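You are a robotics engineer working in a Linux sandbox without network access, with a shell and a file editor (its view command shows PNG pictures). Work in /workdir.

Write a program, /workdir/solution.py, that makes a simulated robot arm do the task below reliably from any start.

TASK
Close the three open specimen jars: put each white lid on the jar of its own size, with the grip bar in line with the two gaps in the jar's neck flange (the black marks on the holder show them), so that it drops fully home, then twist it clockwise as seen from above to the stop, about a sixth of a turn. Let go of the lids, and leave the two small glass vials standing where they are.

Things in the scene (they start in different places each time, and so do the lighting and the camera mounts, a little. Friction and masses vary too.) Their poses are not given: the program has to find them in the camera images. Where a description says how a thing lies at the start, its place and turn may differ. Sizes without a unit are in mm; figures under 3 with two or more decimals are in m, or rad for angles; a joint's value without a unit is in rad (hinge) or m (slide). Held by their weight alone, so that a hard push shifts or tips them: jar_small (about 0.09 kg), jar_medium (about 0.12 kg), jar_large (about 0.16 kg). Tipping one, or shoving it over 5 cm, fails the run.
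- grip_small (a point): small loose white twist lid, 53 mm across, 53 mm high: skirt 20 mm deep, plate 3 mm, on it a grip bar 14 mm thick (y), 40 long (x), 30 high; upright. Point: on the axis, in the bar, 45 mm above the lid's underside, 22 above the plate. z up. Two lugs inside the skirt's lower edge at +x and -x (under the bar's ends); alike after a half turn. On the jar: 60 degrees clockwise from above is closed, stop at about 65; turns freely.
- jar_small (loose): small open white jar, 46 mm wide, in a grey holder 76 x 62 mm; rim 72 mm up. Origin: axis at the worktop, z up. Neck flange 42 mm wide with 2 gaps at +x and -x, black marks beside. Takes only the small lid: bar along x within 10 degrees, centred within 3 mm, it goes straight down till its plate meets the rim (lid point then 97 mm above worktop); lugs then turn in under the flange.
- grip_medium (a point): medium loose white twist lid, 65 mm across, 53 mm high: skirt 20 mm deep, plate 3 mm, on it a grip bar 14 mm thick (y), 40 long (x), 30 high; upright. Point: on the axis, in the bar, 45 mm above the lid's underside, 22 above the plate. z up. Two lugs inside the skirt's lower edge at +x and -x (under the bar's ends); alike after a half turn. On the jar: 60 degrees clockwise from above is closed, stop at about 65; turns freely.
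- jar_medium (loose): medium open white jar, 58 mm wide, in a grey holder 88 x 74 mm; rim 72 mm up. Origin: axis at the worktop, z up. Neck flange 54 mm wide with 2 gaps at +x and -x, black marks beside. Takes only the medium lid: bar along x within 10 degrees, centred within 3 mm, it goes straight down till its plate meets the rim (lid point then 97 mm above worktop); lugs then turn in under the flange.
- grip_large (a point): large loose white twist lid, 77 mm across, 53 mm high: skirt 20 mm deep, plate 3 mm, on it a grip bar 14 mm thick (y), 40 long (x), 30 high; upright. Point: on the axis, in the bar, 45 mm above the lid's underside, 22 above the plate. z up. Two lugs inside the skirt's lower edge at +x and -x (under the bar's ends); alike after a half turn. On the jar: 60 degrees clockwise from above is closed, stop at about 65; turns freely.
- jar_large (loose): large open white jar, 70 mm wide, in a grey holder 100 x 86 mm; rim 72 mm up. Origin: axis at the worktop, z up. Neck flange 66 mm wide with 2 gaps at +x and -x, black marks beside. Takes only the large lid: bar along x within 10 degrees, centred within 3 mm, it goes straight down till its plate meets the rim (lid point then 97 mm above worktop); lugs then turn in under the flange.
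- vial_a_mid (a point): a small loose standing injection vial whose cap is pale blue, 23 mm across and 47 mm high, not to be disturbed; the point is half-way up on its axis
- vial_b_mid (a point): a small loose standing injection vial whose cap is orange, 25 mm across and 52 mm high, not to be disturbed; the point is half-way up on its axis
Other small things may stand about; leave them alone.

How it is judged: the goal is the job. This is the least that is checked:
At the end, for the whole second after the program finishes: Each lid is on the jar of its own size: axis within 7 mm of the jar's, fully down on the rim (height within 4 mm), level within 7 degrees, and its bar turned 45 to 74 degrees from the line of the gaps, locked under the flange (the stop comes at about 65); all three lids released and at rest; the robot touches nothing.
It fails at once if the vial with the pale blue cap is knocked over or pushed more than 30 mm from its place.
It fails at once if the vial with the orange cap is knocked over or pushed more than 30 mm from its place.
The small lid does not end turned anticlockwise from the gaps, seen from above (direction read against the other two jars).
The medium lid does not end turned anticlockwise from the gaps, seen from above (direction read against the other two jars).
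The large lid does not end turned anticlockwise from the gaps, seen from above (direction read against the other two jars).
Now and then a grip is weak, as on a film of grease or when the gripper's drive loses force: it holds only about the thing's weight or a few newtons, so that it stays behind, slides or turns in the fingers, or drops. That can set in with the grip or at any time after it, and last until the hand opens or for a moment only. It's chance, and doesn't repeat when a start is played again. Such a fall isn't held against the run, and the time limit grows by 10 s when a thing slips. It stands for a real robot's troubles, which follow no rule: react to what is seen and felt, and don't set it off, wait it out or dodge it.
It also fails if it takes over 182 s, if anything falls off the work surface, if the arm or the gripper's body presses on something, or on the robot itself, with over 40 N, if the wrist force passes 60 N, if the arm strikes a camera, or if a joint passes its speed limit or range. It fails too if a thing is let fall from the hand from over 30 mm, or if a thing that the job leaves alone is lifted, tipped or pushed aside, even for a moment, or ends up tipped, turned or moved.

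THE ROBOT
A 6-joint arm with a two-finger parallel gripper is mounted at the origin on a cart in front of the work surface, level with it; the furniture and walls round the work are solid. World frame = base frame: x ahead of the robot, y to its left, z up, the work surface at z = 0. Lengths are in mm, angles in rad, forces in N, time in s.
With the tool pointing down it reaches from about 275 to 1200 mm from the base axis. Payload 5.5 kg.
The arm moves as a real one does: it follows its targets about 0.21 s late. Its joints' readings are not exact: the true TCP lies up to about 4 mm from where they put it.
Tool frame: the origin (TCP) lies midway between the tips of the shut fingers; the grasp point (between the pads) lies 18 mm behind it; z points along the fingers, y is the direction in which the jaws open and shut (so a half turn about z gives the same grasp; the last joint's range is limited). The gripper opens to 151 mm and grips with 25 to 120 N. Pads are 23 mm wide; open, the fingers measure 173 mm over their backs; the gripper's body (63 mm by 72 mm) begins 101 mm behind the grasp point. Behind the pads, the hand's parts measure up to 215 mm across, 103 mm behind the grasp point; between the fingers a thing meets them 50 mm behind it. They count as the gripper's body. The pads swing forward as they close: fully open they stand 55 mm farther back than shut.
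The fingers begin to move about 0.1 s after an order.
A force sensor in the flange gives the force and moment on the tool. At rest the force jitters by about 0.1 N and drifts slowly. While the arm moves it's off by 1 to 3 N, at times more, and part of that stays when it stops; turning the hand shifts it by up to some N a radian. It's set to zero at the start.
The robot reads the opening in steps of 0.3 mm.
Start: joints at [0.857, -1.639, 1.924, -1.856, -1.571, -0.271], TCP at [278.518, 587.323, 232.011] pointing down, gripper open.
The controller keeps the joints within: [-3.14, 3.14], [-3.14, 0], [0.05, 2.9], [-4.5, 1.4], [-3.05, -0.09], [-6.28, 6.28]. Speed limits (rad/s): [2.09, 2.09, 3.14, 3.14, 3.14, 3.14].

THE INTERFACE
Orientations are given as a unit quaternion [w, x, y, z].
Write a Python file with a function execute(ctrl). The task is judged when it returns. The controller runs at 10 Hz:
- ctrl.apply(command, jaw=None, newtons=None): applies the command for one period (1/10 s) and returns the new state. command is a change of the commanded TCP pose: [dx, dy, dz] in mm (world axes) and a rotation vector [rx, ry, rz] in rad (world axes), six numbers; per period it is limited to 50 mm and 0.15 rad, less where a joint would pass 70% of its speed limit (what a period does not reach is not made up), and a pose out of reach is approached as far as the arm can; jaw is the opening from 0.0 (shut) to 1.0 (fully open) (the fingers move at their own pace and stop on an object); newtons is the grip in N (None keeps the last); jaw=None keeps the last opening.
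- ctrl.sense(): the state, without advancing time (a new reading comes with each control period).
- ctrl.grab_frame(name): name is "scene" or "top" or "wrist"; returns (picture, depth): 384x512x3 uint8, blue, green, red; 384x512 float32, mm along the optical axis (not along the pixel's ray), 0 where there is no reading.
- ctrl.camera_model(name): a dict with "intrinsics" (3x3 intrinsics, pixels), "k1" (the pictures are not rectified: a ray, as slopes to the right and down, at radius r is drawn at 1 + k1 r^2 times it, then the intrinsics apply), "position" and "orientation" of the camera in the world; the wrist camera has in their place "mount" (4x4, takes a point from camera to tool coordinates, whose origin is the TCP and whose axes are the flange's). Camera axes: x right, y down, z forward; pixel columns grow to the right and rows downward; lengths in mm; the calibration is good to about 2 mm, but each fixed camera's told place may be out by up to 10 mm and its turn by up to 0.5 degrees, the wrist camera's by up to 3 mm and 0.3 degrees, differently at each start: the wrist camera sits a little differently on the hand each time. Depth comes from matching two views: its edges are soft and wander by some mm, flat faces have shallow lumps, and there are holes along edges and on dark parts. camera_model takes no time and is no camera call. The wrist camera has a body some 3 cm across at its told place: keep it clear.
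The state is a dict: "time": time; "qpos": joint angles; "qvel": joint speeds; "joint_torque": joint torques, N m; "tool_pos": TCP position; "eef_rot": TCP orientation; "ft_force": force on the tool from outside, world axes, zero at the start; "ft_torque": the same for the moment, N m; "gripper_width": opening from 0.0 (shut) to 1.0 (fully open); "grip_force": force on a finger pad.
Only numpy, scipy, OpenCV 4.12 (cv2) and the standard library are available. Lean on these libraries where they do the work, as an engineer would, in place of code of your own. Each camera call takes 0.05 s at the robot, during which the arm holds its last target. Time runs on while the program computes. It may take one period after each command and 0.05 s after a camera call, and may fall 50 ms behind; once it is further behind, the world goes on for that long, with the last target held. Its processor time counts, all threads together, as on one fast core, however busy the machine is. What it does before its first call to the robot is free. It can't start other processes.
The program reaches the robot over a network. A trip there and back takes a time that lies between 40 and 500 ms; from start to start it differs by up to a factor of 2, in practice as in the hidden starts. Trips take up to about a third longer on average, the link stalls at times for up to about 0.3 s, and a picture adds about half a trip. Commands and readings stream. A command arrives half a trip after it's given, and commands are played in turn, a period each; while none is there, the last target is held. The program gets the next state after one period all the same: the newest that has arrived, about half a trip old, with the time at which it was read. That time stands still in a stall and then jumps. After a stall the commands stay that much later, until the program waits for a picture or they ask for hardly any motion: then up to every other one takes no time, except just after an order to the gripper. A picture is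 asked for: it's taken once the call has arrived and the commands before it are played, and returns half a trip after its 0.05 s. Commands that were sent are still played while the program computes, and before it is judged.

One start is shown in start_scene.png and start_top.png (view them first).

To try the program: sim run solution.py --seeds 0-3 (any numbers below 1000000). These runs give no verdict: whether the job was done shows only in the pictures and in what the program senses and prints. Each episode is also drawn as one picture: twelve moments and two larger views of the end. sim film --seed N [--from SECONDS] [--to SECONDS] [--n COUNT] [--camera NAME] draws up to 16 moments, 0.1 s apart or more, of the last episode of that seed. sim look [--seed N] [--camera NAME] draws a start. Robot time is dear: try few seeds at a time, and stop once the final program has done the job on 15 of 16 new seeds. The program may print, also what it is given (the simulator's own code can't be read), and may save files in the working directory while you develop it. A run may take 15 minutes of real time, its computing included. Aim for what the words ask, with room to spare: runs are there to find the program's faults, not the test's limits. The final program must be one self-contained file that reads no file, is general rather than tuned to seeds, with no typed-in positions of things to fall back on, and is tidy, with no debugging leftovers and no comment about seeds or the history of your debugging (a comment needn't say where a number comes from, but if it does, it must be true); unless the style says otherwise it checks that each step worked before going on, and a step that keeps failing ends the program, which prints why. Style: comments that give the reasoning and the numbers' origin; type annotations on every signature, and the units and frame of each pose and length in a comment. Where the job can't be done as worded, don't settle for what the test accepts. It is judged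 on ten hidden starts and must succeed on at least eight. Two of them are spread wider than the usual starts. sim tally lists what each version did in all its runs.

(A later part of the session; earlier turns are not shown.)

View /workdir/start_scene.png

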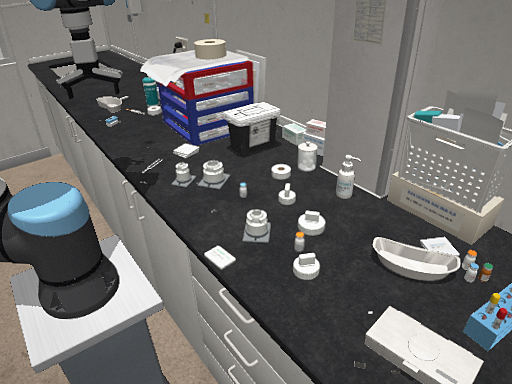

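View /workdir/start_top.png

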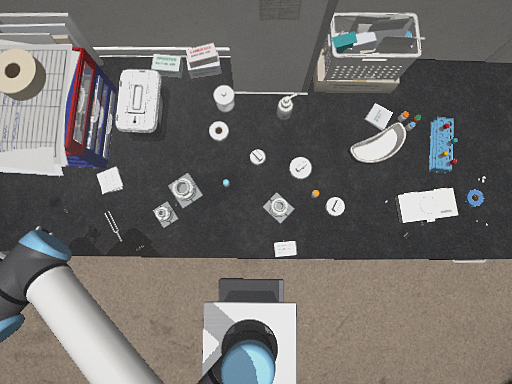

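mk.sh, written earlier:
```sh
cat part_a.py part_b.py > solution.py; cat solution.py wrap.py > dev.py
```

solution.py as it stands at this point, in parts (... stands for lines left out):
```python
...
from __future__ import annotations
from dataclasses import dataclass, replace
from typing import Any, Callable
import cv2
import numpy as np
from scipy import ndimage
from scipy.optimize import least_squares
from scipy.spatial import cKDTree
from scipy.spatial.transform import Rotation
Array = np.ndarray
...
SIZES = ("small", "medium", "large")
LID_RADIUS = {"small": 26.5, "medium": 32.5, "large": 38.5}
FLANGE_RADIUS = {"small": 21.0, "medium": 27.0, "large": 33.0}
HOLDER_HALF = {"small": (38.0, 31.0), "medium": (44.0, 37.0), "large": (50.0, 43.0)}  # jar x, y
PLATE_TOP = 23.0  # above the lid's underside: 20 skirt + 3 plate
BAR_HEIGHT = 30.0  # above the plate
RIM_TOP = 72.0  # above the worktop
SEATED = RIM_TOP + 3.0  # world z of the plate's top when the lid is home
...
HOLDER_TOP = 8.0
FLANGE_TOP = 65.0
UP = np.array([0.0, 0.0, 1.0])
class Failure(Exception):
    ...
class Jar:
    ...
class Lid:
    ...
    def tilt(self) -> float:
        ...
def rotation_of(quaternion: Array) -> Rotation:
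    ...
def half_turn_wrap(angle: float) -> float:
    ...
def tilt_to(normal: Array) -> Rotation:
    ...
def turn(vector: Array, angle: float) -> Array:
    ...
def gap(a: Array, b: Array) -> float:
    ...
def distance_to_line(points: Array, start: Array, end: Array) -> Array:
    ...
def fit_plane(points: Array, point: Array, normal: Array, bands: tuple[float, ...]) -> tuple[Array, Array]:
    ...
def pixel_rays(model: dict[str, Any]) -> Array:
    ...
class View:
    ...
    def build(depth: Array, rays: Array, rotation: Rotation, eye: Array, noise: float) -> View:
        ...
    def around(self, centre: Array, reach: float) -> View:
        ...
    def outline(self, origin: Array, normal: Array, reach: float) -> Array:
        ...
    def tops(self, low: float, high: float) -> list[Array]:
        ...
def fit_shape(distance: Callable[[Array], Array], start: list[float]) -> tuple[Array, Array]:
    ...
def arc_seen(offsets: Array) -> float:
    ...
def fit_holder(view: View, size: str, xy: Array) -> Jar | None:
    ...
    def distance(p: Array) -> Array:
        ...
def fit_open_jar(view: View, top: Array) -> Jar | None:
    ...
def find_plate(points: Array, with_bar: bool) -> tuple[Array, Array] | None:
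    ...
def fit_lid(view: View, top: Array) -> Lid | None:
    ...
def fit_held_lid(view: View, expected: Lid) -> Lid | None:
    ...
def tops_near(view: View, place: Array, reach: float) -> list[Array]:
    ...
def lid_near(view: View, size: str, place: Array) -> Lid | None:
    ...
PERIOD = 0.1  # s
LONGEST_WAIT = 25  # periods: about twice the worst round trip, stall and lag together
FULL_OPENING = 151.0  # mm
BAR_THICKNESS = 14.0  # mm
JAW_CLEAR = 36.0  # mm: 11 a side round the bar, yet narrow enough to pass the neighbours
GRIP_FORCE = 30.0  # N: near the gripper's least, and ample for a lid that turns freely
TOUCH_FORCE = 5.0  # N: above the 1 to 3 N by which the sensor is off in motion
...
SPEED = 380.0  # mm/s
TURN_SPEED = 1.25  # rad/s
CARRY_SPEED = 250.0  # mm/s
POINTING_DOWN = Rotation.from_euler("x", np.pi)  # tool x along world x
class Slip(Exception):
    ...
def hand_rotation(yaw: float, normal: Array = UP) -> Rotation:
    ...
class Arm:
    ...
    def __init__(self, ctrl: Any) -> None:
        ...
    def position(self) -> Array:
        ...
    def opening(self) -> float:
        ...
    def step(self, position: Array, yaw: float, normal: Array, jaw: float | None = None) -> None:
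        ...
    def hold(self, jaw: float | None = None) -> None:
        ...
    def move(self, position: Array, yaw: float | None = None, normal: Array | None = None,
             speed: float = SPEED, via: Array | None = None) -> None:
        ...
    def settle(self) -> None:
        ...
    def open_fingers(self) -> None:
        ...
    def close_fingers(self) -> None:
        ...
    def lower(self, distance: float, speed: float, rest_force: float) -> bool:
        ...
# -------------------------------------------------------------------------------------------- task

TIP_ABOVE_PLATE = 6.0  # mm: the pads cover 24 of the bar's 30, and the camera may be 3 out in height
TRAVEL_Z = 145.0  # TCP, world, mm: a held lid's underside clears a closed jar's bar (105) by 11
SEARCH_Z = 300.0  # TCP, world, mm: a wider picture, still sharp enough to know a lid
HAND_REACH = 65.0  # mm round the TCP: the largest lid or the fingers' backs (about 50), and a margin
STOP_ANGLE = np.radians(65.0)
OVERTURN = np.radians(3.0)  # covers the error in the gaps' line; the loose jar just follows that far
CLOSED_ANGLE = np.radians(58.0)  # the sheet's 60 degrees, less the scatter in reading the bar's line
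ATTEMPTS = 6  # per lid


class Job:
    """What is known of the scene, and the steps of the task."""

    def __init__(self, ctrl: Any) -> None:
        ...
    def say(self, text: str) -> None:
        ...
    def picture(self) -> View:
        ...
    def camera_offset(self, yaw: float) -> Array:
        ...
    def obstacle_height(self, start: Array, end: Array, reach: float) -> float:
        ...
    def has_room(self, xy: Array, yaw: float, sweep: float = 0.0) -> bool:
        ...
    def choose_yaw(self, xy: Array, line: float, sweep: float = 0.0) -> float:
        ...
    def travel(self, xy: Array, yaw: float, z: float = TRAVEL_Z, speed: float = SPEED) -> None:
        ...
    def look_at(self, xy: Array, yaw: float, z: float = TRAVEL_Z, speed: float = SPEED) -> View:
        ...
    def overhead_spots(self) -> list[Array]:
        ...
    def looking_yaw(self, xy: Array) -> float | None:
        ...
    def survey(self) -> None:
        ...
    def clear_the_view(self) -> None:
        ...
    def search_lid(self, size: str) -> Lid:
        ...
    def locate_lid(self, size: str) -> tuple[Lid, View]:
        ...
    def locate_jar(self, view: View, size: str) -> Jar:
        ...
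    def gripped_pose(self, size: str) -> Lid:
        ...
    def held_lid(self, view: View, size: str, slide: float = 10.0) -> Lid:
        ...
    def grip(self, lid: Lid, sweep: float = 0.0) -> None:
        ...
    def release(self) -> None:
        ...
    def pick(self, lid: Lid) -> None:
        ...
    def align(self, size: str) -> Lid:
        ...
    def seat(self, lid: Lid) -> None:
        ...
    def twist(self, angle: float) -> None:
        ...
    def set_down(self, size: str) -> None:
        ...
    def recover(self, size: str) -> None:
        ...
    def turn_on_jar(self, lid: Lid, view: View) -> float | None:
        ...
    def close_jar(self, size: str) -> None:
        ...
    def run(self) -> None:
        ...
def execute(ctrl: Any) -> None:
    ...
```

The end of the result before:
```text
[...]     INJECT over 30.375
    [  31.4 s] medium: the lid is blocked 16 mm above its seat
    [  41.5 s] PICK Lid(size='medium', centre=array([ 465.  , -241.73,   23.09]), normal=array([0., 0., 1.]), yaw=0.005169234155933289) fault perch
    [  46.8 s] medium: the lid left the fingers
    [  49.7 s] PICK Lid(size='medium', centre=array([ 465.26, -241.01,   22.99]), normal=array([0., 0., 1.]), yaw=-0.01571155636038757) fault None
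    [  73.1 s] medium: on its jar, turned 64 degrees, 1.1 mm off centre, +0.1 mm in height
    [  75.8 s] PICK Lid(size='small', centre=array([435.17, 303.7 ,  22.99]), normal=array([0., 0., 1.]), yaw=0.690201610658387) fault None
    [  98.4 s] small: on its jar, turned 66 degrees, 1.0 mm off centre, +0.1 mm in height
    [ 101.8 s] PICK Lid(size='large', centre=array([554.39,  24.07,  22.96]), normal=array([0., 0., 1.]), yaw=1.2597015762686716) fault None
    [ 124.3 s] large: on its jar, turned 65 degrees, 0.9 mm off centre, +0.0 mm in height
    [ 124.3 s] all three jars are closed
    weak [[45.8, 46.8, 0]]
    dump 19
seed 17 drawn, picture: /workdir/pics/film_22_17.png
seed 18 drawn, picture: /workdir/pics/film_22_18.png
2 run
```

```bash
cd /workdir; sed -i 's/^OVERTURN = np.radians(3.0)/OVERTURN = np.radians(2.0)/; s/^CLOSED_ANGLE = np.radians(58.0).*/CLOSED_ANGLE = np.radians(56.0)  # the sheet'"'"'s 60 degrees, less the scatter in reading the bar'"'"'s line/' part_b.py; sh mk.sh; sed -n '/-- motion/,$p' solution.py | head -c 29000; awk 'length>120' solution.py
```

```text
# ------------------------------------------------------------------------------------------ motion

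PERIOD = 0.1  # s
LONGEST_WAIT = 25  # periods: about twice the worst round trip, stall and lag together
FULL_OPENING = 151.0  # mm
BAR_THICKNESS = 14.0  # mm
JAW_CLEAR = 36.0  # mm: 11 a side round the bar, yet narrow enough to pass the neighbours
GRIP_FORCE = 30.0  # N: near the gripper's least, and ample for a lid that turns freely
TOUCH_FORCE = 5.0  # N: above the 1 to 3 N by which the sensor is off in motion
# Peak speeds, under the controller's 50 mm and 0.15 rad a period and its joint speed cap.
SPEED = 380.0  # mm/s
TURN_SPEED = 1.25  # rad/s
CARRY_SPEED = 250.0  # mm/s
POINTING_DOWN = Rotation.from_euler("x", np.pi)  # tool x along world x


class Slip(Exception):
    """An attempt at a lid has gone wrong in a way that another attempt can put right."""


def hand_rotation(yaw: float, normal: Array = UP) -> Rotation:
    """Tool orientation (world) with the fingers against `normal` and the tool's x at `yaw`, rad."""
    return tilt_to(normal) * Rotation.from_euler("z", yaw) * POINTING_DOWN


class Arm:
    """Keeps the commanded pose, since the controller takes changes and reports late."""

    def __init__(self, ctrl: Any) -> None:
        self.ctrl = ctrl
        self.state: dict[str, Any] = ctrl.sense()
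        self.floor = 0.0  # base-frame z of the worktop as last seen, mm
        self.target = np.array(self.state["tool_pos"], float)  # commanded TCP, base frame, mm
        x_axis = rotation_of(self.state["eef_rot"]).as_matrix()[:, 0]
        self.yaw = float(np.arctan2(x_axis[1], x_axis[0]))  # commanded, not wrapped, rad
        self.normal = UP  # commanded direction from the fingers to the wrist, world
        self.carrying = False  # while set, fingers that close beyond the bar raise Slip

    @property
    def position(self) -> Array:
        """Commanded TCP, world, mm."""
        return self.target - self.floor * UP

    @property
    def opening(self) -> float:
        """Measured distance between the pads, mm."""
        return float(self.state["gripper_width"]) * FULL_OPENING

    def step(self, position: Array, yaw: float, normal: Array, jaw: float | None = None) -> None:
        """One period towards a nearby pose (world, mm and rad), with an optional opening, mm."""
        change = hand_rotation(yaw, normal) * hand_rotation(self.yaw, self.normal).inv()
        self.state = self.ctrl.apply([*(position - self.position), *change.as_rotvec()],
                                     jaw=None if jaw is None else jaw / FULL_OPENING,
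                                     newtons=None if jaw is None else GRIP_FORCE)
        self.target, self.yaw, self.normal = position + self.floor * UP, yaw, normal
        if self.carrying and self.opening < BAR_THICKNESS / 2:
            self.carrying = False
            raise Slip("the lid left the fingers")

    def hold(self, jaw: float | None = None) -> None:
        """One period at the present target, with an optional opening, mm."""
        self.step(self.position, self.yaw, self.normal, jaw)

    def move(self, position: Array, yaw: float | None = None, normal: Array | None = None,
             speed: float = SPEED, via: Array | None = None) -> None:
        """Go to a pose (world, mm and rad), starting and ending gently, in a line or curving by `via`."""
        start, start_yaw, start_normal = self.position, self.yaw, self.normal
        yaw = start_yaw if yaw is None else yaw
        normal = start_normal if normal is None else normal
        via = (start + position) / 2 if via is None else via
        s = np.linspace(0.0, 1.0, 50)[:, None]
        curve = (1 - s) ** 2 * start + 2 * s * (1 - s) * via + s ** 2 * position
        along = np.r_[0.0, np.cumsum(np.linalg.norm(np.diff(curve, axis=0), axis=1) + 1e-9)]
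        angle = abs(yaw - start_yaw) + np.linalg.norm(normal - start_normal)
        # A smoothstep peaks at 1.5 times its mean speed and accelerates at 6 d / T^2 (here 1.2 m/s^2).
        duration = max(1.5 * along[-1] / speed, 1.5 * angle / TURN_SPEED, np.sqrt(6 * along[-1] / 1200.0))
        for t in np.linspace(0.0, 1.0, int(np.ceil(duration / PERIOD)) + 1)[1:]:
            share = t * t * (3 - 2 * t)
            axis = start_normal + share * (normal - start_normal)
            self.step(np.array([np.interp(share * along[-1], along, c) for c in curve.T]),
                      start_yaw + share * (yaw - start_yaw), axis / np.linalg.norm(axis))

    def settle(self) -> None:
        """Wait until the readings show the arm at its target, making up what the controller cut off."""
        for _ in range(3):
            for _ in range(LONGEST_WAIT):
                self.hold()
                miss = self.target - self.state["tool_pos"]
                twist = (hand_rotation(self.yaw, self.normal) * rotation_of(self.state["eef_rot"]).inv()).as_rotvec()
                if np.linalg.norm(miss) < 0.5 and np.linalg.norm(twist) < 0.004:
                    return
            if np.linalg.norm(miss) < 2.0 and np.linalg.norm(twist) < 0.02:
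                return  # held off by a light touch, which pushing on would only make harder
            periods = int(np.linalg.norm(miss) / 10.0 + np.linalg.norm(twist) / 0.05) + 1
            for _ in range(periods):
                self.state = self.ctrl.apply([*(miss / periods), *(twist / periods)])
        raise Failure(f"the arm does not reach {self.position.round()}")

    def open_fingers(self) -> None:
        """Open far enough to clear a bar, and wait until the reading shows it."""
        self.carrying = False
        for _ in range(LONGEST_WAIT):
            self.hold(JAW_CLEAR)
            if self.opening > JAW_CLEAR - 5.0:
                return
        raise Failure("the gripper does not open")

    def close_fingers(self) -> None:
        """Close on a bar, and wait until the fingers have stopped."""
        # The pads swing forward as they close, so snapping them shut would ram the lid into its support.
        for spare in (10.0, 5.0, 2.0, 0.0, -2.0):
            self.hold(BAR_THICKNESS + spare)
        last, since = self.opening, self.state["time"]
        for _ in range(LONGEST_WAIT):
            self.hold(0.0)
            if abs(self.opening - last) > 0.4:  # the reading's step is 0.3 mm
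                last, since = self.opening, self.state["time"]
            elif last < JAW_CLEAR - 5.0 and self.state["time"] - since > 0.25:
                break
        if abs(self.opening - BAR_THICKNESS) > 3.0:  # a gripped bar reads about 1.5 mm thin
            raise Slip(f"the fingers stopped at {self.opening:.1f} mm, not on the bar")

    def lower(self, distance: float, speed: float, rest_force: float) -> bool:
        """Go down by `distance` (mm) at `speed` (mm/s) unless something pushes back; say if it did.

        `rest_force` is the vertical force read with nothing touching, N. The arm was measured to give
        about 12 N/mm and the reading comes up to a second late, so callers keep the strokes short or slow.
        """
        end = self.position[2] - distance
        for _ in range(int(distance / speed / PERIOD) + LONGEST_WAIT):
            self.step(self.position - min(speed * PERIOD, self.position[2] - end) * UP, self.yaw, self.normal)
            if self.state["ft_force"][2] - rest_force > TOUCH_FORCE:
                # The target has run on while the reading travelled: take it back to the touch.
                touch = np.array([*self.position[:2], self.state["tool_pos"][2] - self.floor + 0.5])
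                self.step(touch, self.yaw, self.normal)
                return True
            if self.state["tool_pos"][2] - self.floor < end + 0.2:
                break
        return False


# -------------------------------------------------------------------------------------------- task

TIP_ABOVE_PLATE = 6.0  # mm: the pads cover 24 of the bar's 30, and the camera may be 3 out in height
TRAVEL_Z = 145.0  # TCP, world, mm: a held lid's underside clears a closed jar's bar (105) by 11
SEARCH_Z = 300.0  # TCP, world, mm: a wider picture, still sharp enough to know a lid
HAND_REACH = 65.0  # mm round the TCP: the largest lid or the fingers' backs (about 50), and a margin
STOP_ANGLE = np.radians(65.0)
OVERTURN = np.radians(2.0)  # covers the error in the gaps' line; the loose jar just follows that far
CLOSED_ANGLE = np.radians(56.0)  # the sheet's 60 degrees, less the scatter in reading the bar's line
ATTEMPTS = 6  # per lid


class Job:
    """What is known of the scene, and the steps of the task."""

    def __init__(self, ctrl: Any) -> None:
        self.ctrl = ctrl
        self.wrist, self.top = ctrl.camera_model("wrist"), ctrl.camera_model("top")
        self.wrist_rays, self.top_rays = pixel_rays(self.wrist), pixel_rays(self.top)
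        self.mount = np.asarray(self.wrist["mount"], float)  # camera to tool, mm
        self.arm = Arm(ctrl)
        self.start_position, self.start_yaw = self.arm.position, self.arm.yaw  # clear of the top camera's view
        self.jars: dict[str, Jar] = {}
        self.lids: dict[str, Lid] = {}
        self.parking: dict[str, Array] = {}  # where each lid stood at first, world xy, mm
        self.obstacles = np.empty((0, 3))  # points (world, mm) on whatever stands higher than the jars will

    def say(self, text: str) -> None:
        """Print a line of progress with the robot's time."""
        print(f"[{self.arm.state['time']:6.1f} s] {text}")

    # Looking.

    def picture(self) -> View:
        """A wrist picture with the arm at rest. It also updates where the worktop lies."""
        self.arm.settle()
        _, depth = self.ctrl.grab_frame("wrist")
        state = self.ctrl.sense()
        tool = rotation_of(state["eef_rot"])
        view = View.build(depth, self.wrist_rays, tool * Rotation.from_matrix(self.mount[:3, :3]),
                          state["tool_pos"] + tool.apply(self.mount[:3, 3]), noise=0.8)
        self.arm.floor = view.floor
        return view

    def camera_offset(self, yaw: float) -> Array:
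        """From the TCP to the wrist camera, world xy in mm, with the hand pointing down at `yaw`, rad."""
        return hand_rotation(yaw).apply(self.mount[:3, 3])[:2]

    def obstacle_height(self, start: Array, end: Array, reach: float) -> float:
        """World z (mm) of the highest obstacle within `reach` of a horizontal line (world, mm), else 0."""
        near = distance_to_line(self.obstacles, start, end) < reach
        return float(self.obstacles[near, 2].max(initial=0.0))

    def has_room(self, xy: Array, yaw: float, sweep: float = 0.0) -> bool:
        """Whether the hand can look at and work over `xy` (world, mm) at `yaw`, and turn on by `sweep`, rad."""
        for angle in np.linspace(yaw, yaw + sweep, 3):
            looking, camera = xy - self.camera_offset(angle), xy + self.camera_offset(angle)
            if not 300.0 < np.linalg.norm(looking) < 1100.0:  # inside the stated reach
                return False
            # The wrist (about 60 mm in radius) and the camera (15) never come lower than 230 mm.
            if (self.obstacle_height(looking, looking, 90.0) > 200.0 or self.obstacle_height(camera, camera, 50.0) > 200.0
                    or self.obstacle_height(looking, looking, HAND_REACH) > 0.0):
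                return False
        return True

    def choose_yaw(self, xy: Array, line: float, sweep: float = 0.0) -> float:
        """The nearest hand yaw along `line` (rad) that has room at `xy` (world, mm)."""
        # Within 4 rad of straight ahead the last joint stays inside its range.
        yaws = [y for y in line + np.pi * np.arange(-2, 3) if max(abs(y), abs(y + sweep)) < 4.0]
        return float(min(yaws, key=lambda y: (not self.has_room(xy, y, sweep), abs(y - self.arm.yaw))))

    def travel(self, xy: Array, yaw: float, z: float = TRAVEL_Z, speed: float = SPEED) -> None:
        """Take the TCP to `xy` and `z` (world, mm), or higher if an obstacle is on the way, pointing down at `yaw`, rad."""
        arm = self.arm
        clear = self.obstacle_height(arm.position, xy, HAND_REACH) + 50.0  # a lid hangs 29 mm below the TCP
        safe = max(min(z, TRAVEL_Z), clear)
        if arm.position[2] < safe - 5.0:
            arm.move(np.array([*arm.position[:2], safe]), speed=speed)
        arm.move(np.array([*xy, max(z, clear)]), yaw, UP, speed)

    def look_at(self, xy: Array, yaw: float, z: float = TRAVEL_Z, speed: float = SPEED) -> View:
        """A picture from straight above `xy` (world, mm), with the hand at `yaw` (rad) and the TCP at `z`, mm."""
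        self.travel(xy - self.camera_offset(yaw), yaw, z, speed)
        return self.picture()

    def overhead_spots(self) -> list[Array]:
        """World xy (mm) of free-standing things as high as a lid or jar, from the top camera; likeliest first."""
        _, depth = self.ctrl.grab_frame("top")
        view = View.build(depth, self.top_rays, rotation_of(self.top["orientation"]),
                          np.asarray(self.top["position"], float), noise=3.0)
        points = view.points[view.solid]
        high = points[points[:, 2] > SEATED + BAR_HEIGHT + 5.0][::4]
        # The arm itself lies over the line from the base to the TCP, its links set off to the side.
        self.obstacles = high[distance_to_line(high, np.zeros(2), self.arm.position) > 260.0]
        tree = cKDTree(points[:, :2])
        ranked = []
        for top in view.tops(28.0, 110.0):
            near = points[tree.query_ball_point(top[:2], 65.0)]
            radius = np.linalg.norm(near[:, :2] - top[:2], axis=1)
            core, rim = near[radius < 25.0, 2], near[radius > 50.0, 2]
            if len(core) and len(rim) and self.looking_yaw(top[:2]) is not None:
                # Lids and jars fill the core, unlike vials, have bare worktop round them and are low.
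                doubt = np.mean(core < 12.0) + np.mean(np.abs(rim) > 15.0) + (top[2] > RIM_TOP + 3.0)
                ranked.append((doubt, top[:2]))
        return [xy for _, xy in sorted(ranked, key=lambda entry: entry[0])]

    def looking_yaw(self, xy: Array) -> float | None:
        """A hand yaw (rad) that has room over `xy` (world, mm), if there is any."""
        return next((yaw for yaw in (0.0, np.pi / 2, -np.pi / 2, np.pi) if self.has_room(xy, yaw)), None)

    def survey(self) -> None:
        """Find all jars and lids before touching any, by looking down on the top camera's spots."""
        self.arm.hold(JAW_CLEAR)
        for _ in range(2):
            known = [jar.xy for jar in self.jars.values()] + [lid.centre for lid in self.lids.values()]
            spots = [xy for xy in self.overhead_spots() if all(gap(xy, k) > 30.0 for k in known)][:10]
            while spots:
                # Of the likeliest spots, as many as there are things missing, the nearest comes next.
                missing = 2 * len(SIZES) - len(self.jars) - len(self.lids)
                spot = spots.pop(int(np.argmin([gap(xy, self.arm.position) for xy in spots[:missing]])))
                view = self.look_at(spot, self.looking_yaw(spot))
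                for top in tops_near(view, spot, 35.0):
                    thing = fit_open_jar(view, top) or fit_lid(view, top)
                    if thing is not None:
                        (self.lids if isinstance(thing, Lid) else self.jars).setdefault(thing.size, thing)
                        break
                if len(self.jars) == len(self.lids) == len(SIZES):
                    self.parking = {size: lid.centre[:2] for size, lid in self.lids.items()}
                    return
            self.clear_the_view()
        raise Failure(f"found only the jars {list(self.jars)} and the lids {list(self.lids)}")

    def clear_the_view(self) -> None:
        """Take the arm back to its start, from under the top camera."""
        self.travel(self.start_position[:2], self.start_yaw, self.start_position[2])
        self.arm.settle()

    def search_lid(self, size: str) -> Lid:
        """Find a lid that fell: from higher up where it was lost, then by the top camera."""
        lost = self.lids[size].centre
        lid = lid_near(self.look_at(lost[:2], self.arm.yaw, SEARCH_Z), size, lost)
        if lid is not None:
            return lid
        self.clear_the_view()
        others = [other.centre for other in self.lids.values() if other.size != size]
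        spots = [xy for xy in self.overhead_spots() if all(gap(xy, other) > 25.0 for other in others)]
        for spot in sorted(spots[:5], key=lambda xy: gap(xy, lost)):
            lid = lid_near(self.look_at(spot, self.looking_yaw(spot)), size, spot)
            if lid is not None:
                return lid
        raise Failure(f"the {size} lid is nowhere to be seen bar upwards; it may have fallen over")

    def locate_lid(self, size: str) -> tuple[Lid, View]:
        """Measure a lid from straight above, with the hand turned to its bar; also gives that picture."""
        for _ in range(4):
            known = self.lids[size]
            view = self.look_at(known.centre[:2], self.choose_yaw(known.centre[:2], known.yaw))
            lid = lid_near(view, size, known.centre)
            self.lids[size] = lid or self.search_lid(size)
            if lid is not None and gap(lid.centre, view.eye) < 35.0:
                return lid, view
        raise Failure(f"cannot get a clear picture of the {size} lid")

    def locate_jar(self, view: View, size: str) -> Jar:
        """Measure an open jar again; a falling lid may have shifted it."""
        place = self.jars[size].xy
        for top in tops_near(view, place, 60.0):
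            jar = fit_open_jar(view, top)
            if jar is not None and jar.size == size:
                return jar
        jar = fit_holder(view, size, place)
        if jar is None:
            raise Slip("the jar is not seen where it was")
        return jar

    def gripped_pose(self, size: str) -> Lid:
        """Where a lid is if it has not moved in the downward-pointing hand."""
        return Lid(size, self.arm.position - TIP_ABOVE_PLATE * UP, UP, self.arm.yaw)

    def held_lid(self, view: View, size: str, slide: float = 10.0) -> Lid:
        """The lid in the hand. It must hang level and have slid by at most `slide`, mm (the pads cover 24)."""
        expected = self.gripped_pose(size)
        lid = fit_held_lid(view, expected)
        if lid is None:
            raise Slip("the lid is not seen in the hand")
        offset = lid.centre - expected.centre
        # 4 degrees move the skirt's lower edge by 1.6 mm; sideways, the camera mount's error alone can be 6 mm.
        if lid.tilt > np.radians(4.0) or abs(offset[2]) > slide or gap(lid.centre, expected.centre) > 10.0:
            raise Slip(f"the lid has moved in the hand by {np.linalg.norm(offset):.0f} mm "
                       f"and {np.degrees(lid.tilt):.0f} degrees")
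        return lid

    # Handling.

    def grip(self, lid: Lid, sweep: float = 0.0) -> None:
        """Close the fingers on a lid's bar, at a yaw that leaves room to turn on by `sweep`, rad."""
        arm = self.arm
        tips = lid.centre + TIP_ABOVE_PLATE * lid.normal
        # The last stretch runs along the lid's axis, from above both its own bar and a closed jar's.
        stretch = max(BAR_HEIGHT + 5.0, (SEATED + BAR_HEIGHT + 15.0 - tips[2]) / lid.normal[2])
        above = tips + stretch * lid.normal
        self.travel(above[:2], self.choose_yaw(lid.centre[:2], lid.yaw, sweep), above[2])
        arm.move(above, normal=lid.normal)
        arm.move(tips, speed=150.0)
        arm.settle()
        arm.close_fingers()

    def release(self) -> None:
        """Open the fingers and back away along them."""
        arm = self.arm
        arm.open_fingers()
        if arm.position[2] < TRAVEL_Z:
            arm.move(arm.position + arm.normal * (TRAVEL_Z - arm.position[2]) / arm.normal[2])

    def pick(self, lid: Lid) -> None:
        """Take a lid up, and see that it has come along while it is still low."""
        arm = self.arm
        self.grip(lid)
        arm.carrying = True
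        arm.move(arm.position + 25.0 * lid.normal, speed=100.0)  # the skirt's depth and a little
        arm.move(arm.position, normal=UP)
        self.held_lid(self.picture(), lid.size, slide=2.5)  # a grip that slides already is not fit for the carry

    def align(self, size: str) -> Lid:
        """Carry the held lid to just over its jar, centred and in line with the gaps; gives its pose there."""
        arm = self.arm
        jar = self.jars[size]
        view = self.look_at(jar.xy, self.choose_yaw(jar.xy, jar.yaw, -STOP_ANGLE), speed=CARRY_SPEED)
        lid = self.held_lid(view, size)
        jar = self.jars[size] = self.locate_jar(view, size)
        swing = half_turn_wrap(jar.yaw - arm.yaw)
        to_tcp = arm.position - lid.centre
        hover = RIM_TOP + 8.0 + PLATE_TOP  # the plate's z with the skirt 8 mm over the rim
        over = np.array([*(jar.xy + turn(to_tcp[:2], swing)), hover + to_tcp[2]])
        arm.move(over, arm.yaw + swing, speed=CARRY_SPEED, via=np.array([*over[:2], arm.position[2]]))
        view = self.picture()
        lid = self.held_lid(view, size)
        again = fit_holder(view, size, jar.xy)
        if again is not None and gap(again.xy, jar.xy) < 4.0:
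            # This picture shows only one end of the holder, but no travel follows it: trust both alike.
            jar.xy = (jar.xy + again.xy) / 2
        shift = np.array([*(jar.xy - lid.centre[:2]), 0.0])
        arm.move(arm.position + shift)
        return replace(lid, centre=lid.centre + shift)

    def seat(self, lid: Lid) -> None:
        """Lower the held, aligned lid until its plate is on the rim."""
        arm = self.arm
        rest = float(arm.state["ft_force"][2])
        home = arm.position[2] - (lid.centre[2] - SEATED)  # TCP z with the lid home, world, mm
        flange = home + FLANGE_TOP - (SEATED - PLATE_TOP)  # TCP z at which a lid out of line meets the flange
        arm.move(np.array([*arm.position[:2], flange + 3.0]), speed=40.0)
        # Each stroke ends at most 2 mm past a height where a touch can come, so that none presses hard.
        if arm.lower(4.5, 8.0, rest) or arm.lower(arm.position[2] - home - 1.5, 8.0, rest):
            raise Slip(f"the lid is blocked {arm.position[2] - home:.0f} mm above its seat")
        arm.lower(3.5, 2.5, rest)
        # A weak grip lets the lid slide without any force to feel, so the picture has the last word.
        height = self.held_lid(self.picture(), lid.size).centre[2] - SEATED
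        if height > 2.0:
            raise Slip(f"the lid stands {height:.0f} mm above its seat")

    def twist(self, angle: float) -> None:
        """Turn the gripped lid clockwise by `angle` (rad) and let go."""
        arm = self.arm
        arm.carrying = False
        arm.move(arm.position, arm.yaw - angle)
        arm.settle()
        self.release()

    def set_down(self, size: str) -> None:
        """Bring the held lid, however it hangs, to just over the worktop where it first stood."""
        arm = self.arm
        place = self.parking[size]
        standing = PLATE_TOP + TIP_ABOVE_PLATE  # TCP z at which a well held lid touches the worktop, mm
        if gap(arm.position, place) > 10.0:
            clear = max(arm.position[2], TRAVEL_Z + 15.0)  # a lid that has slid hangs lower
            arm.move(np.array([*arm.position[:2], clear]), speed=CARRY_SPEED)
            self.travel(place, arm.yaw, clear, CARRY_SPEED)
        arm.move(np.array([*arm.position[:2], min(arm.position[2], standing + 40.0)]), speed=150.0)
        lid = fit_held_lid(self.picture(), self.gripped_pose(size))
        if lid is None:
            arm.lower(arm.position[2] - standing - 10.0, 6.0, float(arm.state["ft_force"][2]))
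        else:
            lowest = lid.centre[2] - PLATE_TOP * np.cos(lid.tilt) - LID_RADIUS[size] * np.sin(lid.tilt)
            arm.move(arm.position - max(lowest - 2.0, 0.0) * UP, speed=80.0)
            arm.settle()

    def recover(self, size: str) -> None:
        """Empty the hand after a slip, and note where to look for the lid."""
        arm = self.arm
        try:
            if arm.carrying:
                self.set_down(size)
        except Slip as slip:
            self.say(f"{size}: {slip}")
        self.lids[size] = replace(self.lids[size], centre=arm.state["tool_pos"], yaw=arm.yaw)
        self.release()

    def turn_on_jar(self, lid: Lid, view: View) -> float | None:
        """How far (rad, clockwise) a lid that is home on its jar is turned from the gaps; None if it is not home."""
        if abs(lid.centre[2] - SEATED) > 3.0 or lid.tilt > np.radians(5.0):
            return None
        jar = self.jars[lid.size] = fit_holder(view, lid.size, lid.centre) or self.jars[lid.size]
        if gap(lid.centre, jar.xy) > 6.0:  # more than the skirt's play round the neck
            return None
        turned = half_turn_wrap(jar.yaw - lid.yaw)
        self.say(f"{lid.size}: on its jar, turned {np.degrees(turned):.0f} degrees, "
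                 f"{gap(lid.centre, jar.xy):.1f} mm off centre, {lid.centre[2] - SEATED:+.1f} mm in height")
        return turned

    def close_jar(self, size: str) -> None:
        """Look at the lid and do what its state calls for, until it is seen to be closed."""
        for attempt in range(ATTEMPTS + 1):
            lid, view = self.locate_lid(size)
            turned = self.turn_on_jar(lid, view)
            if turned is not None and turned > CLOSED_ANGLE:
                return
            if attempt == ATTEMPTS:
                raise Failure(f"the {size} jar is still not closed after {ATTEMPTS} attempts")
            try:
                if turned is None:
                    self.pick(lid)
                    self.seat(self.align(size))
                    turned = 0.0
                else:
                    self.grip(lid, turned - STOP_ANGLE)
                self.twist(STOP_ANGLE + OVERTURN - turned)
                self.lids[size] = Lid(size, np.array([*self.jars[size].xy, SEATED]), UP, self.arm.yaw)
            except Slip as slip:
                self.say(f"{size}: {slip}")
                self.recover(size)

    def run(self) -> None:
        """Close the jars, always taking the nearest lid next."""
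        self.survey()
        self.say("found the three jars and the three lids")
        waiting = list(SIZES)
        while waiting:
            waiting.sort(key=lambda size: gap(self.lids[size].centre, self.arm.position))
            self.close_jar(waiting.pop(0))
        self.say("all three jars are closed")


def execute(ctrl: Any) -> None:
    """Do the task, or print why it cannot be finished."""
    job = Job(ctrl)
    try:
        job.run()
    except Failure as failure:
        job.say(f"giving up: {failure}")
    point, normal = fit_plane(inner[np.linalg.norm(inner - expected.centre, axis=1) < radius + 15.0], point, normal, (2.5,))
            if (self.obstacle_height(looking, looking, 90.0) > 200.0 or self.obstacle_height(camera, camera, 50.0) > 200.0
        """Take the TCP to `xy` and `z` (world, mm), or higher if an obstacle is on the way, pointing down at `yaw`, rad."""
```

```bash
cd /workdir; python3 - <<'E'
a=open('part_a.py').read()
a=a.replace("""    point, normal = fit_plane(inner[np.linalg.norm(inner - expected.centre, axis=1) < radius + 15.0], point, normal, (2.5,))
""","""    inner = inner[np.linalg.norm(inner - expected.centre, axis=1) < radius + 15.0]
    point, normal = fit_plane(inner, point, normal, (2.5,))
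""")
open('part_a.py','w').write(a)
b=open('part_b.py').read()
b=b.replace("elif last < JAW_CLEAR - 5.0 and","elif last < BAR_THICKNESS + 1.0 and")
b=b.replace("""            if (self.obstacle_height(looking, looking, 90.0) > 200.0 or self.obstacle_height(camera, camera, 50.0) > 200.0
""","""            if (self.obstacle_height(looking, looking, 90.0) > 200.0
                    or self.obstacle_height(camera, camera, 50.0) > 200.0
""")
b=b.replace("""Take the TCP to `xy` and `z` (world, mm), or higher if an obstacle is on the way, pointing down at `yaw`, rad.""","""Take the TCP to `xy` and `z` (world, mm; higher over an obstacle), pointing down at `yaw`, rad.""")
b=b.replace("# Each stroke ends at most 2 mm past a height where a touch can come, so that none presses hard.","# The strokes end 1.5 mm past the flange, 1.5 short of home and 2 past it, so that none presses hard.")
b=b.replace("def grip(self, lid: Lid, sweep","def grip(self, lid: Lid, sweep")
open('part_b.py','w').write(b)
E
sh mk.sh; sim run solution.py --seeds 100-107
```

```text
seed 100: ran (103.57 s)
  peaks (forces smoothed over 0.04 s; joint_speed as a share of its limit): {'wrist_N': 20.3, 'joint_speed': 0.38}
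  printed:
    [  15.1 s] found the three jars and the three lids
    [  41.1 s] large: on its jar, turned 65 degrees, 0.7 mm off centre, -0.2 mm in height
    [  49.4 s] small: the lid left the fingers
    [  76.0 s] small: on its jar, turned 63 degrees, 1.3 mm off centre, -0.1 mm in height
    [ 101.6 s] medium: on its jar, turned 65 degrees, 0.8 mm off centre, -0.2 mm in height
    [ 101.6 s] all three jars are closed
seed 101: ran (107.08 s, 0.08 s of it while the program computed)
  peaks (forces smoothed over 0.04 s; joint_speed as a share of its limit): {'wrist_N': 19.56, 'joint_speed': 0.41}
  printed:
    [  15.6 s] found the three jars and the three lids
    [  40.8 s] small: on its jar, turned 62 degrees, 0.1 mm off centre, -0.1 mm in height
    [  49.2 s] large: the lid has moved in the hand by 5 mm and 1 degrees
    [  78.7 s] large: on its jar, turned 64 degrees, 0.4 mm off centre, -0.1 mm in height
    [ 105.0 s] medium: on its jar, turned 63 degrees, 0.3 mm off centre, -0.1 mm in height
    [ 105.0 s] all three jars are closed
seed 102: ran (94.95 s, 0.05 s of it while the program computed)
  peaks (forces smoothed over 0.04 s; joint_speed as a share of its limit): {'wrist_N': 17.5, 'joint_speed': 0.45}
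  printed:
    [  14.6 s] found the three jars and the three lids
    [  40.0 s] medium: on its jar, turned 65 degrees, 0.8 mm off centre, +0.1 mm in height
    [  66.9 s] large: on its jar, turned 66 degrees, 1.8 mm off centre, +0.1 mm in height
    [  93.0 s] small: on its jar, turned 63 degrees, 1.5 mm off centre, +0.2 mm in height
    [  93.0 s] all three jars are closed
seed 103: ran (90.03 s, 0.09 s of it while the program computed)
  peaks (forces smoothed over 0.04 s; joint_speed as a share of its limit): {'wrist_N': 16.09, 'joint_speed': 0.49}
  printed:
    [  13.5 s] found the three jars and the three lids
    [  38.9 s] small: on its jar, turned 64 degrees, 0.5 mm off centre, +0.2 mm in height
    [  62.6 s] large: on its jar, turned 64 degrees, 0.4 mm off centre, +0.2 mm in height
    [  88.3 s] medium: on its jar, turned 63 degrees, 0.2 mm off centre, +0.3 mm in height
    [  88.3 s] all three jars are closed
seed 104: ran (96.53 s, 0.07 s of it while the program computed)
  peaks (forces smoothed over 0.04 s; joint_speed as a share of its limit): {'wrist_N': 18.76, 'joint_speed': 0.44}
  printed:
    [  14.8 s] found the three jars and the three lids
    [  41.0 s] large: on its jar, turned 64 degrees, 0.7 mm off centre, +0.0 mm in height
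    [  68.5 s] medium: on its jar, turned 64 degrees, 1.8 mm off centre, +0.0 mm in height
    [  94.6 s] small: on its jar, turned 63 degrees, 0.8 mm off centre, +0.0 mm in height
    [  94.6 s] all three jars are closed
seed 105: ran (100.04 s, 0.07 s of it while the program computed)
  peaks (forces smoothed over 0.04 s; joint_speed as a share of its limit): {'wrist_N': 19.88, 'joint_speed': 0.37}
  printed:
    [  15.6 s] found the three jars and the three lids
    [  42.0 s] large: on its jar, turned 64 degrees, 1.1 mm off centre, -0.0 mm in height
    [  68.7 s] medium: on its jar, turned 64 degrees, 1.6 mm off centre, -0.1 mm in height
    [  98.0 s] small: on its jar, turned 63 degrees, 1.4 mm off centre, -0.1 mm in height
    [  98.0 s] all three jars are closed
seed 106: ran (102.27 s, 0.07 s of it while the program computed)
  peaks (forces smoothed over 0.04 s; joint_speed as a share of its limit): {'wrist_N': 25.35, 'joint_speed': 0.43}
  printed:
    [  16.0 s] found the three jars and the three lids
    [  43.8 s] small: on its jar, turned 63 degrees, 0.5 mm off centre, -0.2 mm in height
    [  72.7 s] large: on its jar, turned 65 degrees, 1.1 mm off centre, -0.1 mm in height
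    [ 100.2 s] medium: on its jar, turned 65 degrees, 0.6 mm off centre, -0.1 mm in height
    [ 100.2 s] all three jars are closed
seed 107: ran (96.3 s, 0.06 s of it while the program computed)
  peaks (forces smoothed over 0.04 s; joint_speed as a share of its limit): {'wrist_N': 16.66, 'joint_speed': 0.43}
  printed:
    [  15.0 s] found the three jars and the three lids
    [  42.2 s] small: on its jar, turned 61 degrees, 0.6 mm off centre, +0.2 mm in height
    [  69.5 s] large: on its jar, turned 63 degrees, 2.6 mm off centre, +0.2 mm in height
    [  94.4 s] medium: on its jar, turned 63 degrees, 1.2 mm off centre, +0.2 mm in height
    [  94.4 s] all three jars are closed
seed 100 drawn, picture: /workdir/pics/film_30_100.png
seed 101 drawn, picture: /workdir/pics/film_30_101.png
seed 102 drawn, picture: /workdir/pics/film_30_102.png
seed 103 drawn, picture: /workdir/pics/film_30_103.png
seed 104 drawn, picture: /workdir/pics/film_30_104.png
seed 105 drawn, picture: /workdir/pics/film_30_105.png
seed 106 drawn, picture: /workdir/pics/film_30_106.png
seed 107 drawn, picture: /workdir/pics/film_30_107.png
8 run
```

```bash
cd /workdir; sim run solution.py --seeds 108-115; sim tally
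```

```text
seed 108: ran (110.41 s, 0.09 s of it while the program computed)
  peaks (forces smoothed over 0.04 s; joint_speed as a share of its limit): {'wrist_N': 18.7, 'joint_speed': 0.45}
  printed:
    [  15.0 s] found the three jars and the three lids
    [  39.7 s] large: on its jar, turned 65 degrees, 1.6 mm off centre, +0.4 mm in height
    [  51.4 s] small: the lid left the fingers
    [  77.3 s] small: on its jar, turned 64 degrees, 0.6 mm off centre, +0.4 mm in height
    [ 108.5 s] medium: on its jar, turned 66 degrees, 1.6 mm off centre, +0.5 mm in height
    [ 108.5 s] all three jars are closed
seed 109: ran (87.88 s, 0.08 s of it while the program computed)
  peaks (forces smoothed over 0.04 s; joint_speed as a share of its limit): {'wrist_N': 14.66, 'joint_speed': 0.5}
  printed:
    [  13.7 s] found the three jars and the three lids
    [  37.0 s] large: on its jar, turned 65 degrees, 1.2 mm off centre, +0.0 mm in height
    [  60.5 s] small: on its jar, turned 62 degrees, 1.8 mm off centre, +0.1 mm in height
    [  86.1 s] medium: on its jar, turned 64 degrees, 2.1 mm off centre, +0.1 mm in height
    [  86.1 s] all three jars are closed
seed 110: ran (88.39 s, 0.07 s of it while the program computed)
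  peaks (forces smoothed over 0.04 s; joint_speed as a share of its limit): {'wrist_N': 15.63, 'joint_speed': 0.48}
  printed:
    [  14.1 s] found the three jars and the three lids
    [  38.0 s] large: on its jar, turned 65 degrees, 0.8 mm off centre, -0.0 mm in height
    [  61.9 s] medium: on its jar, turned 64 degrees, 0.5 mm off centre, -0.0 mm in height
    [  86.6 s] small: on its jar, turned 63 degrees, 0.7 mm off centre, +0.0 mm in height
    [  86.6 s] all three jars are closed
seed 111: ran (99.66 s, 0.08 s of it while the program computed)
  peaks (forces smoothed over 0.04 s; joint_speed as a share of its limit): {'wrist_N': 22.14, 'joint_speed': 0.38}
  printed:
    [  15.2 s] found the three jars and the three lids
    [  41.3 s] small: on its jar, turned 62 degrees, 0.2 mm off centre, +0.1 mm in height
    [  70.2 s] large: on its jar, turned 64 degrees, 0.7 mm off centre, +0.1 mm in height
    [  97.5 s] medium: on its jar, turned 63 degrees, 0.4 mm off centre, +0.0 mm in height
    [  97.5 s] all three jars are closed
seed 112: ran (91.72 s, 0.07 s of it while the program computed)
  peaks (forces smoothed over 0.04 s; joint_speed as a share of its limit): {'wrist_N': 14.82, 'joint_speed': 0.5}
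  printed:
    [  14.6 s] found the three jars and the three lids
    [  38.4 s] small: on its jar, turned 63 degrees, 0.8 mm off centre, +0.0 mm in height
    [  65.1 s] large: on its jar, turned 66 degrees, 1.4 mm off centre, -0.1 mm in height
    [  89.9 s] medium: on its jar, turned 65 degrees, 1.5 mm off centre, -0.0 mm in height
    [  89.9 s] all three jars are closed
seed 113: ran (105.33 s, 0.3 s of it while the program computed)
  peaks (forces smoothed over 0.04 s; joint_speed as a share of its limit): {'wrist_N': 20.62, 'joint_speed': 0.67}
  printed:
    [  17.4 s] found the three jars and the three lids
    [  45.1 s] large: on its jar, turned 65 degrees, 2.6 mm off centre, +0.2 mm in height
    [  73.8 s] small: on its jar, turned 64 degrees, 2.6 mm off centre, +0.2 mm in height
    [ 103.2 s] medium: on its jar, turned 63 degrees, 2.7 mm off centre, +0.1 mm in height
    [ 103.2 s] all three jars are closed
seed 114: ran (96.77 s, 0.07 s of it while the program computed)
  peaks (forces smoothed over 0.04 s; joint_speed as a share of its limit): {'wrist_N': 16.8, 'joint_speed': 0.5}
  printed:
    [  16.4 s] found the three jars and the three lids
    [  41.5 s] medium: on its jar, turned 65 degrees, 0.8 mm off centre, +0.2 mm in height
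    [  68.5 s] large: on its jar, turned 64 degrees, 0.3 mm off centre, +0.2 mm in height
    [  94.9 s] small: on its jar, turned 61 degrees, 1.0 mm off centre, +0.2 mm in height
    [  94.9 s] all three jars are closed
seed 115: ran (101.3 s, 0.23 s of it while the program computed)
  peaks (forces smoothed over 0.04 s; joint_speed as a share of its limit): {'wrist_N': 15.32, 'joint_speed': 0.41}
  printed:
    [  13.6 s] found the three jars and the three lids
    [  21.5 s] small: the lid has moved in the hand by 8 mm and 1 degrees
    [  48.2 s] small: on its jar, turned 61 degrees, 1.6 mm off centre, +0.0 mm in height
    [  72.4 s] large: on its jar, turned 65 degrees, 0.9 mm off centre, -0.0 mm in height
    [  99.5 s] medium: on its jar, turned 62 degrees, 1.3 mm off centre, -0.0 mm in height
    [  99.5 s] all three jars are closed
seed 108 drawn, picture: /workdir/pics/film_38_108.png
seed 109 drawn, picture: /workdir/pics/film_38_109.png
seed 110 drawn, picture: /workdir/pics/film_38_110.png
seed 111 drawn, picture: /workdir/pics/film_38_111.png
seed 112 drawn, picture: /workdir/pics/film_38_112.png
seed 113 drawn, picture: /workdir/pics/film_38_113.png
seed 114 drawn, picture: /workdir/pics/film_38_114.png
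seed 115 drawn, picture: /workdir/pics/film_38_115.png
8 run
version 1, p0.py: 1 runs, on seeds 1; peak wrist force 1 N, highest fall 0 mm, largest shift of a thing to be left alone 0 mm
version 2, p1.py: 1 runs, on seeds 1; peak wrist force 2 N, highest fall 0 mm, largest shift of a thing to be left alone 0 mm
version 3, dev.py: 1 runs, on seeds 1; peak wrist force 22 N, highest fall 0 mm, largest shift of a thing to be left alone 0 mm
version 4, dev.py: 4 runs, on seeds 2-5; peak wrist force 21 N, highest fall 0 mm, largest shift of a thing to be left alone 0 mm
version 5, dev.py: 8 runs, on seeds 6-13; peak wrist force 26 N, highest fall 0 mm, largest shift of a thing to be left alone 0 mm
version 6, inj1.py: 1 runs, on seeds 14; peak wrist force 20 N, highest fall 19 mm, largest shift of a thing to be left alone 0 mm
version 7, inj2.py: 2 runs, on seeds 15-16; peak wrist force 16 N, highest fall 89 mm, largest shift of a thing to be left alone 6 mm
version 8, inj1.py: 2 runs, on seeds 17-18; peak wrist force 5 N, highest fall 18 mm, largest shift of a thing to be left alone 0 mm
version 9, inj1.py: 2 runs, on seeds 17-18; peak wrist force 35 N, highest fall 12 mm, largest shift of a thing to be left alone 0 mm
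version 10, solution.py as it stands: 16 runs, on seeds 100-115; peak wrist force 25 N, highest fall 72 mm, largest shift of a thing to be left alone 0 mm
```

```bash
cd /workdir; sim film --seed 108 --from 48.5 --to 51.5 --n 16 --camera wrist; sim film --seed 100 --from 47 --to 50 --n 16 --camera wrist; python3 -c "
import cv2,numpy as np,glob
ims=[]
for s in range(100,116):
    i=cv2.imread(glob.glob(f'pics/film_*_{s}.png')[0])[675:]
    ims.append(np.hstack([cv2.resize(i[:,:600],(280,210)),cv2.resize(i[90:300,740:1060],(320,210))]))
ims+= [ims[0]*0]*2
cv2.imwrite('m.png',np.vstack([np.hstack(ims[k:k+3]) for k in range(0,18,3)]))"; ls pics | grep part
```

View /workdir/m.png

```text
picture: /workdir/pics/part_1_108.png
picture: /workdir/pics/part_2_100.png
part_0_16.png
part_1_108.png
part_2_100.png
```

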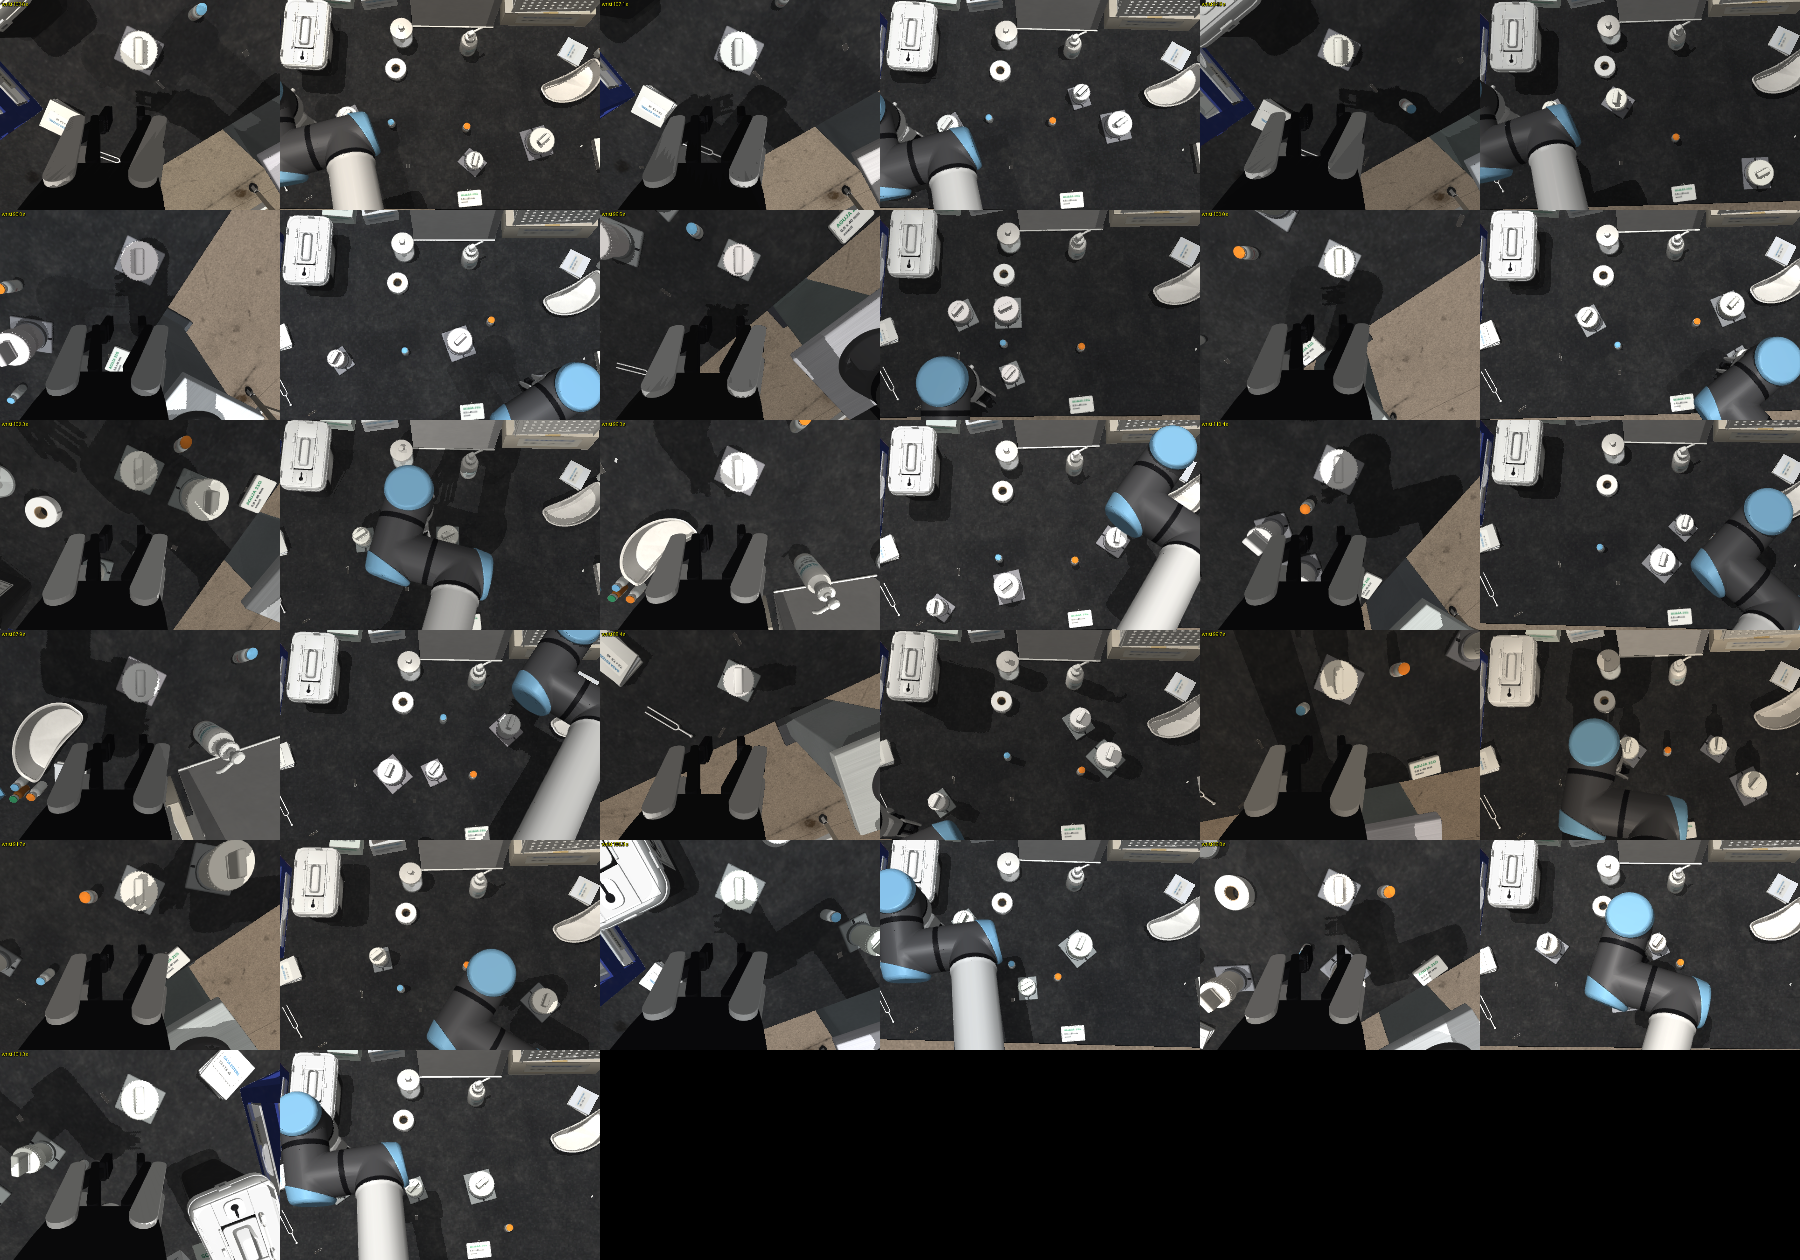

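View /workdir/pics/part_1_108.png

```bash
cd /workdir; mkdir -p dev_files && mv part_a.py part_b.py p0.py p1.py v?.py t?.py lg.py fr.py wrap.py inj*.py dev.py mk.sh o.txt m.png m2.png d dev_files/; rm -rf __pycache__; ls; grep -n -i -E "seed|debug|open\(" solution.py; wc -l solution.py; sim tally | tail -1
```

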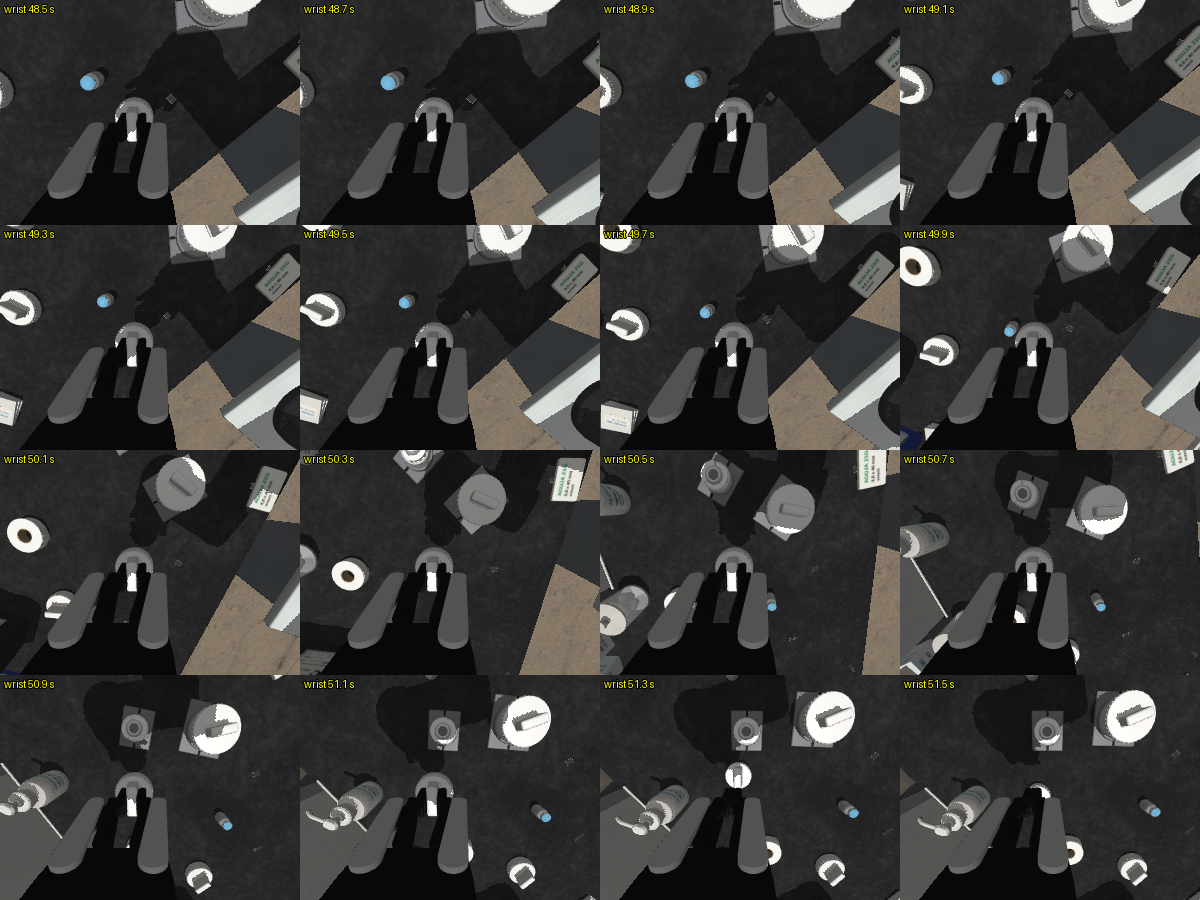

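```text
dev_files
pics
solution.py
start_scene.png
start_top.png
834 solution.py
version 10, solution.py as it stands: 16 runs, on seeds 100-115; peak wrist force 25 N, highest fall 72 mm, largest shift of a thing to be left alone 0 mm
```

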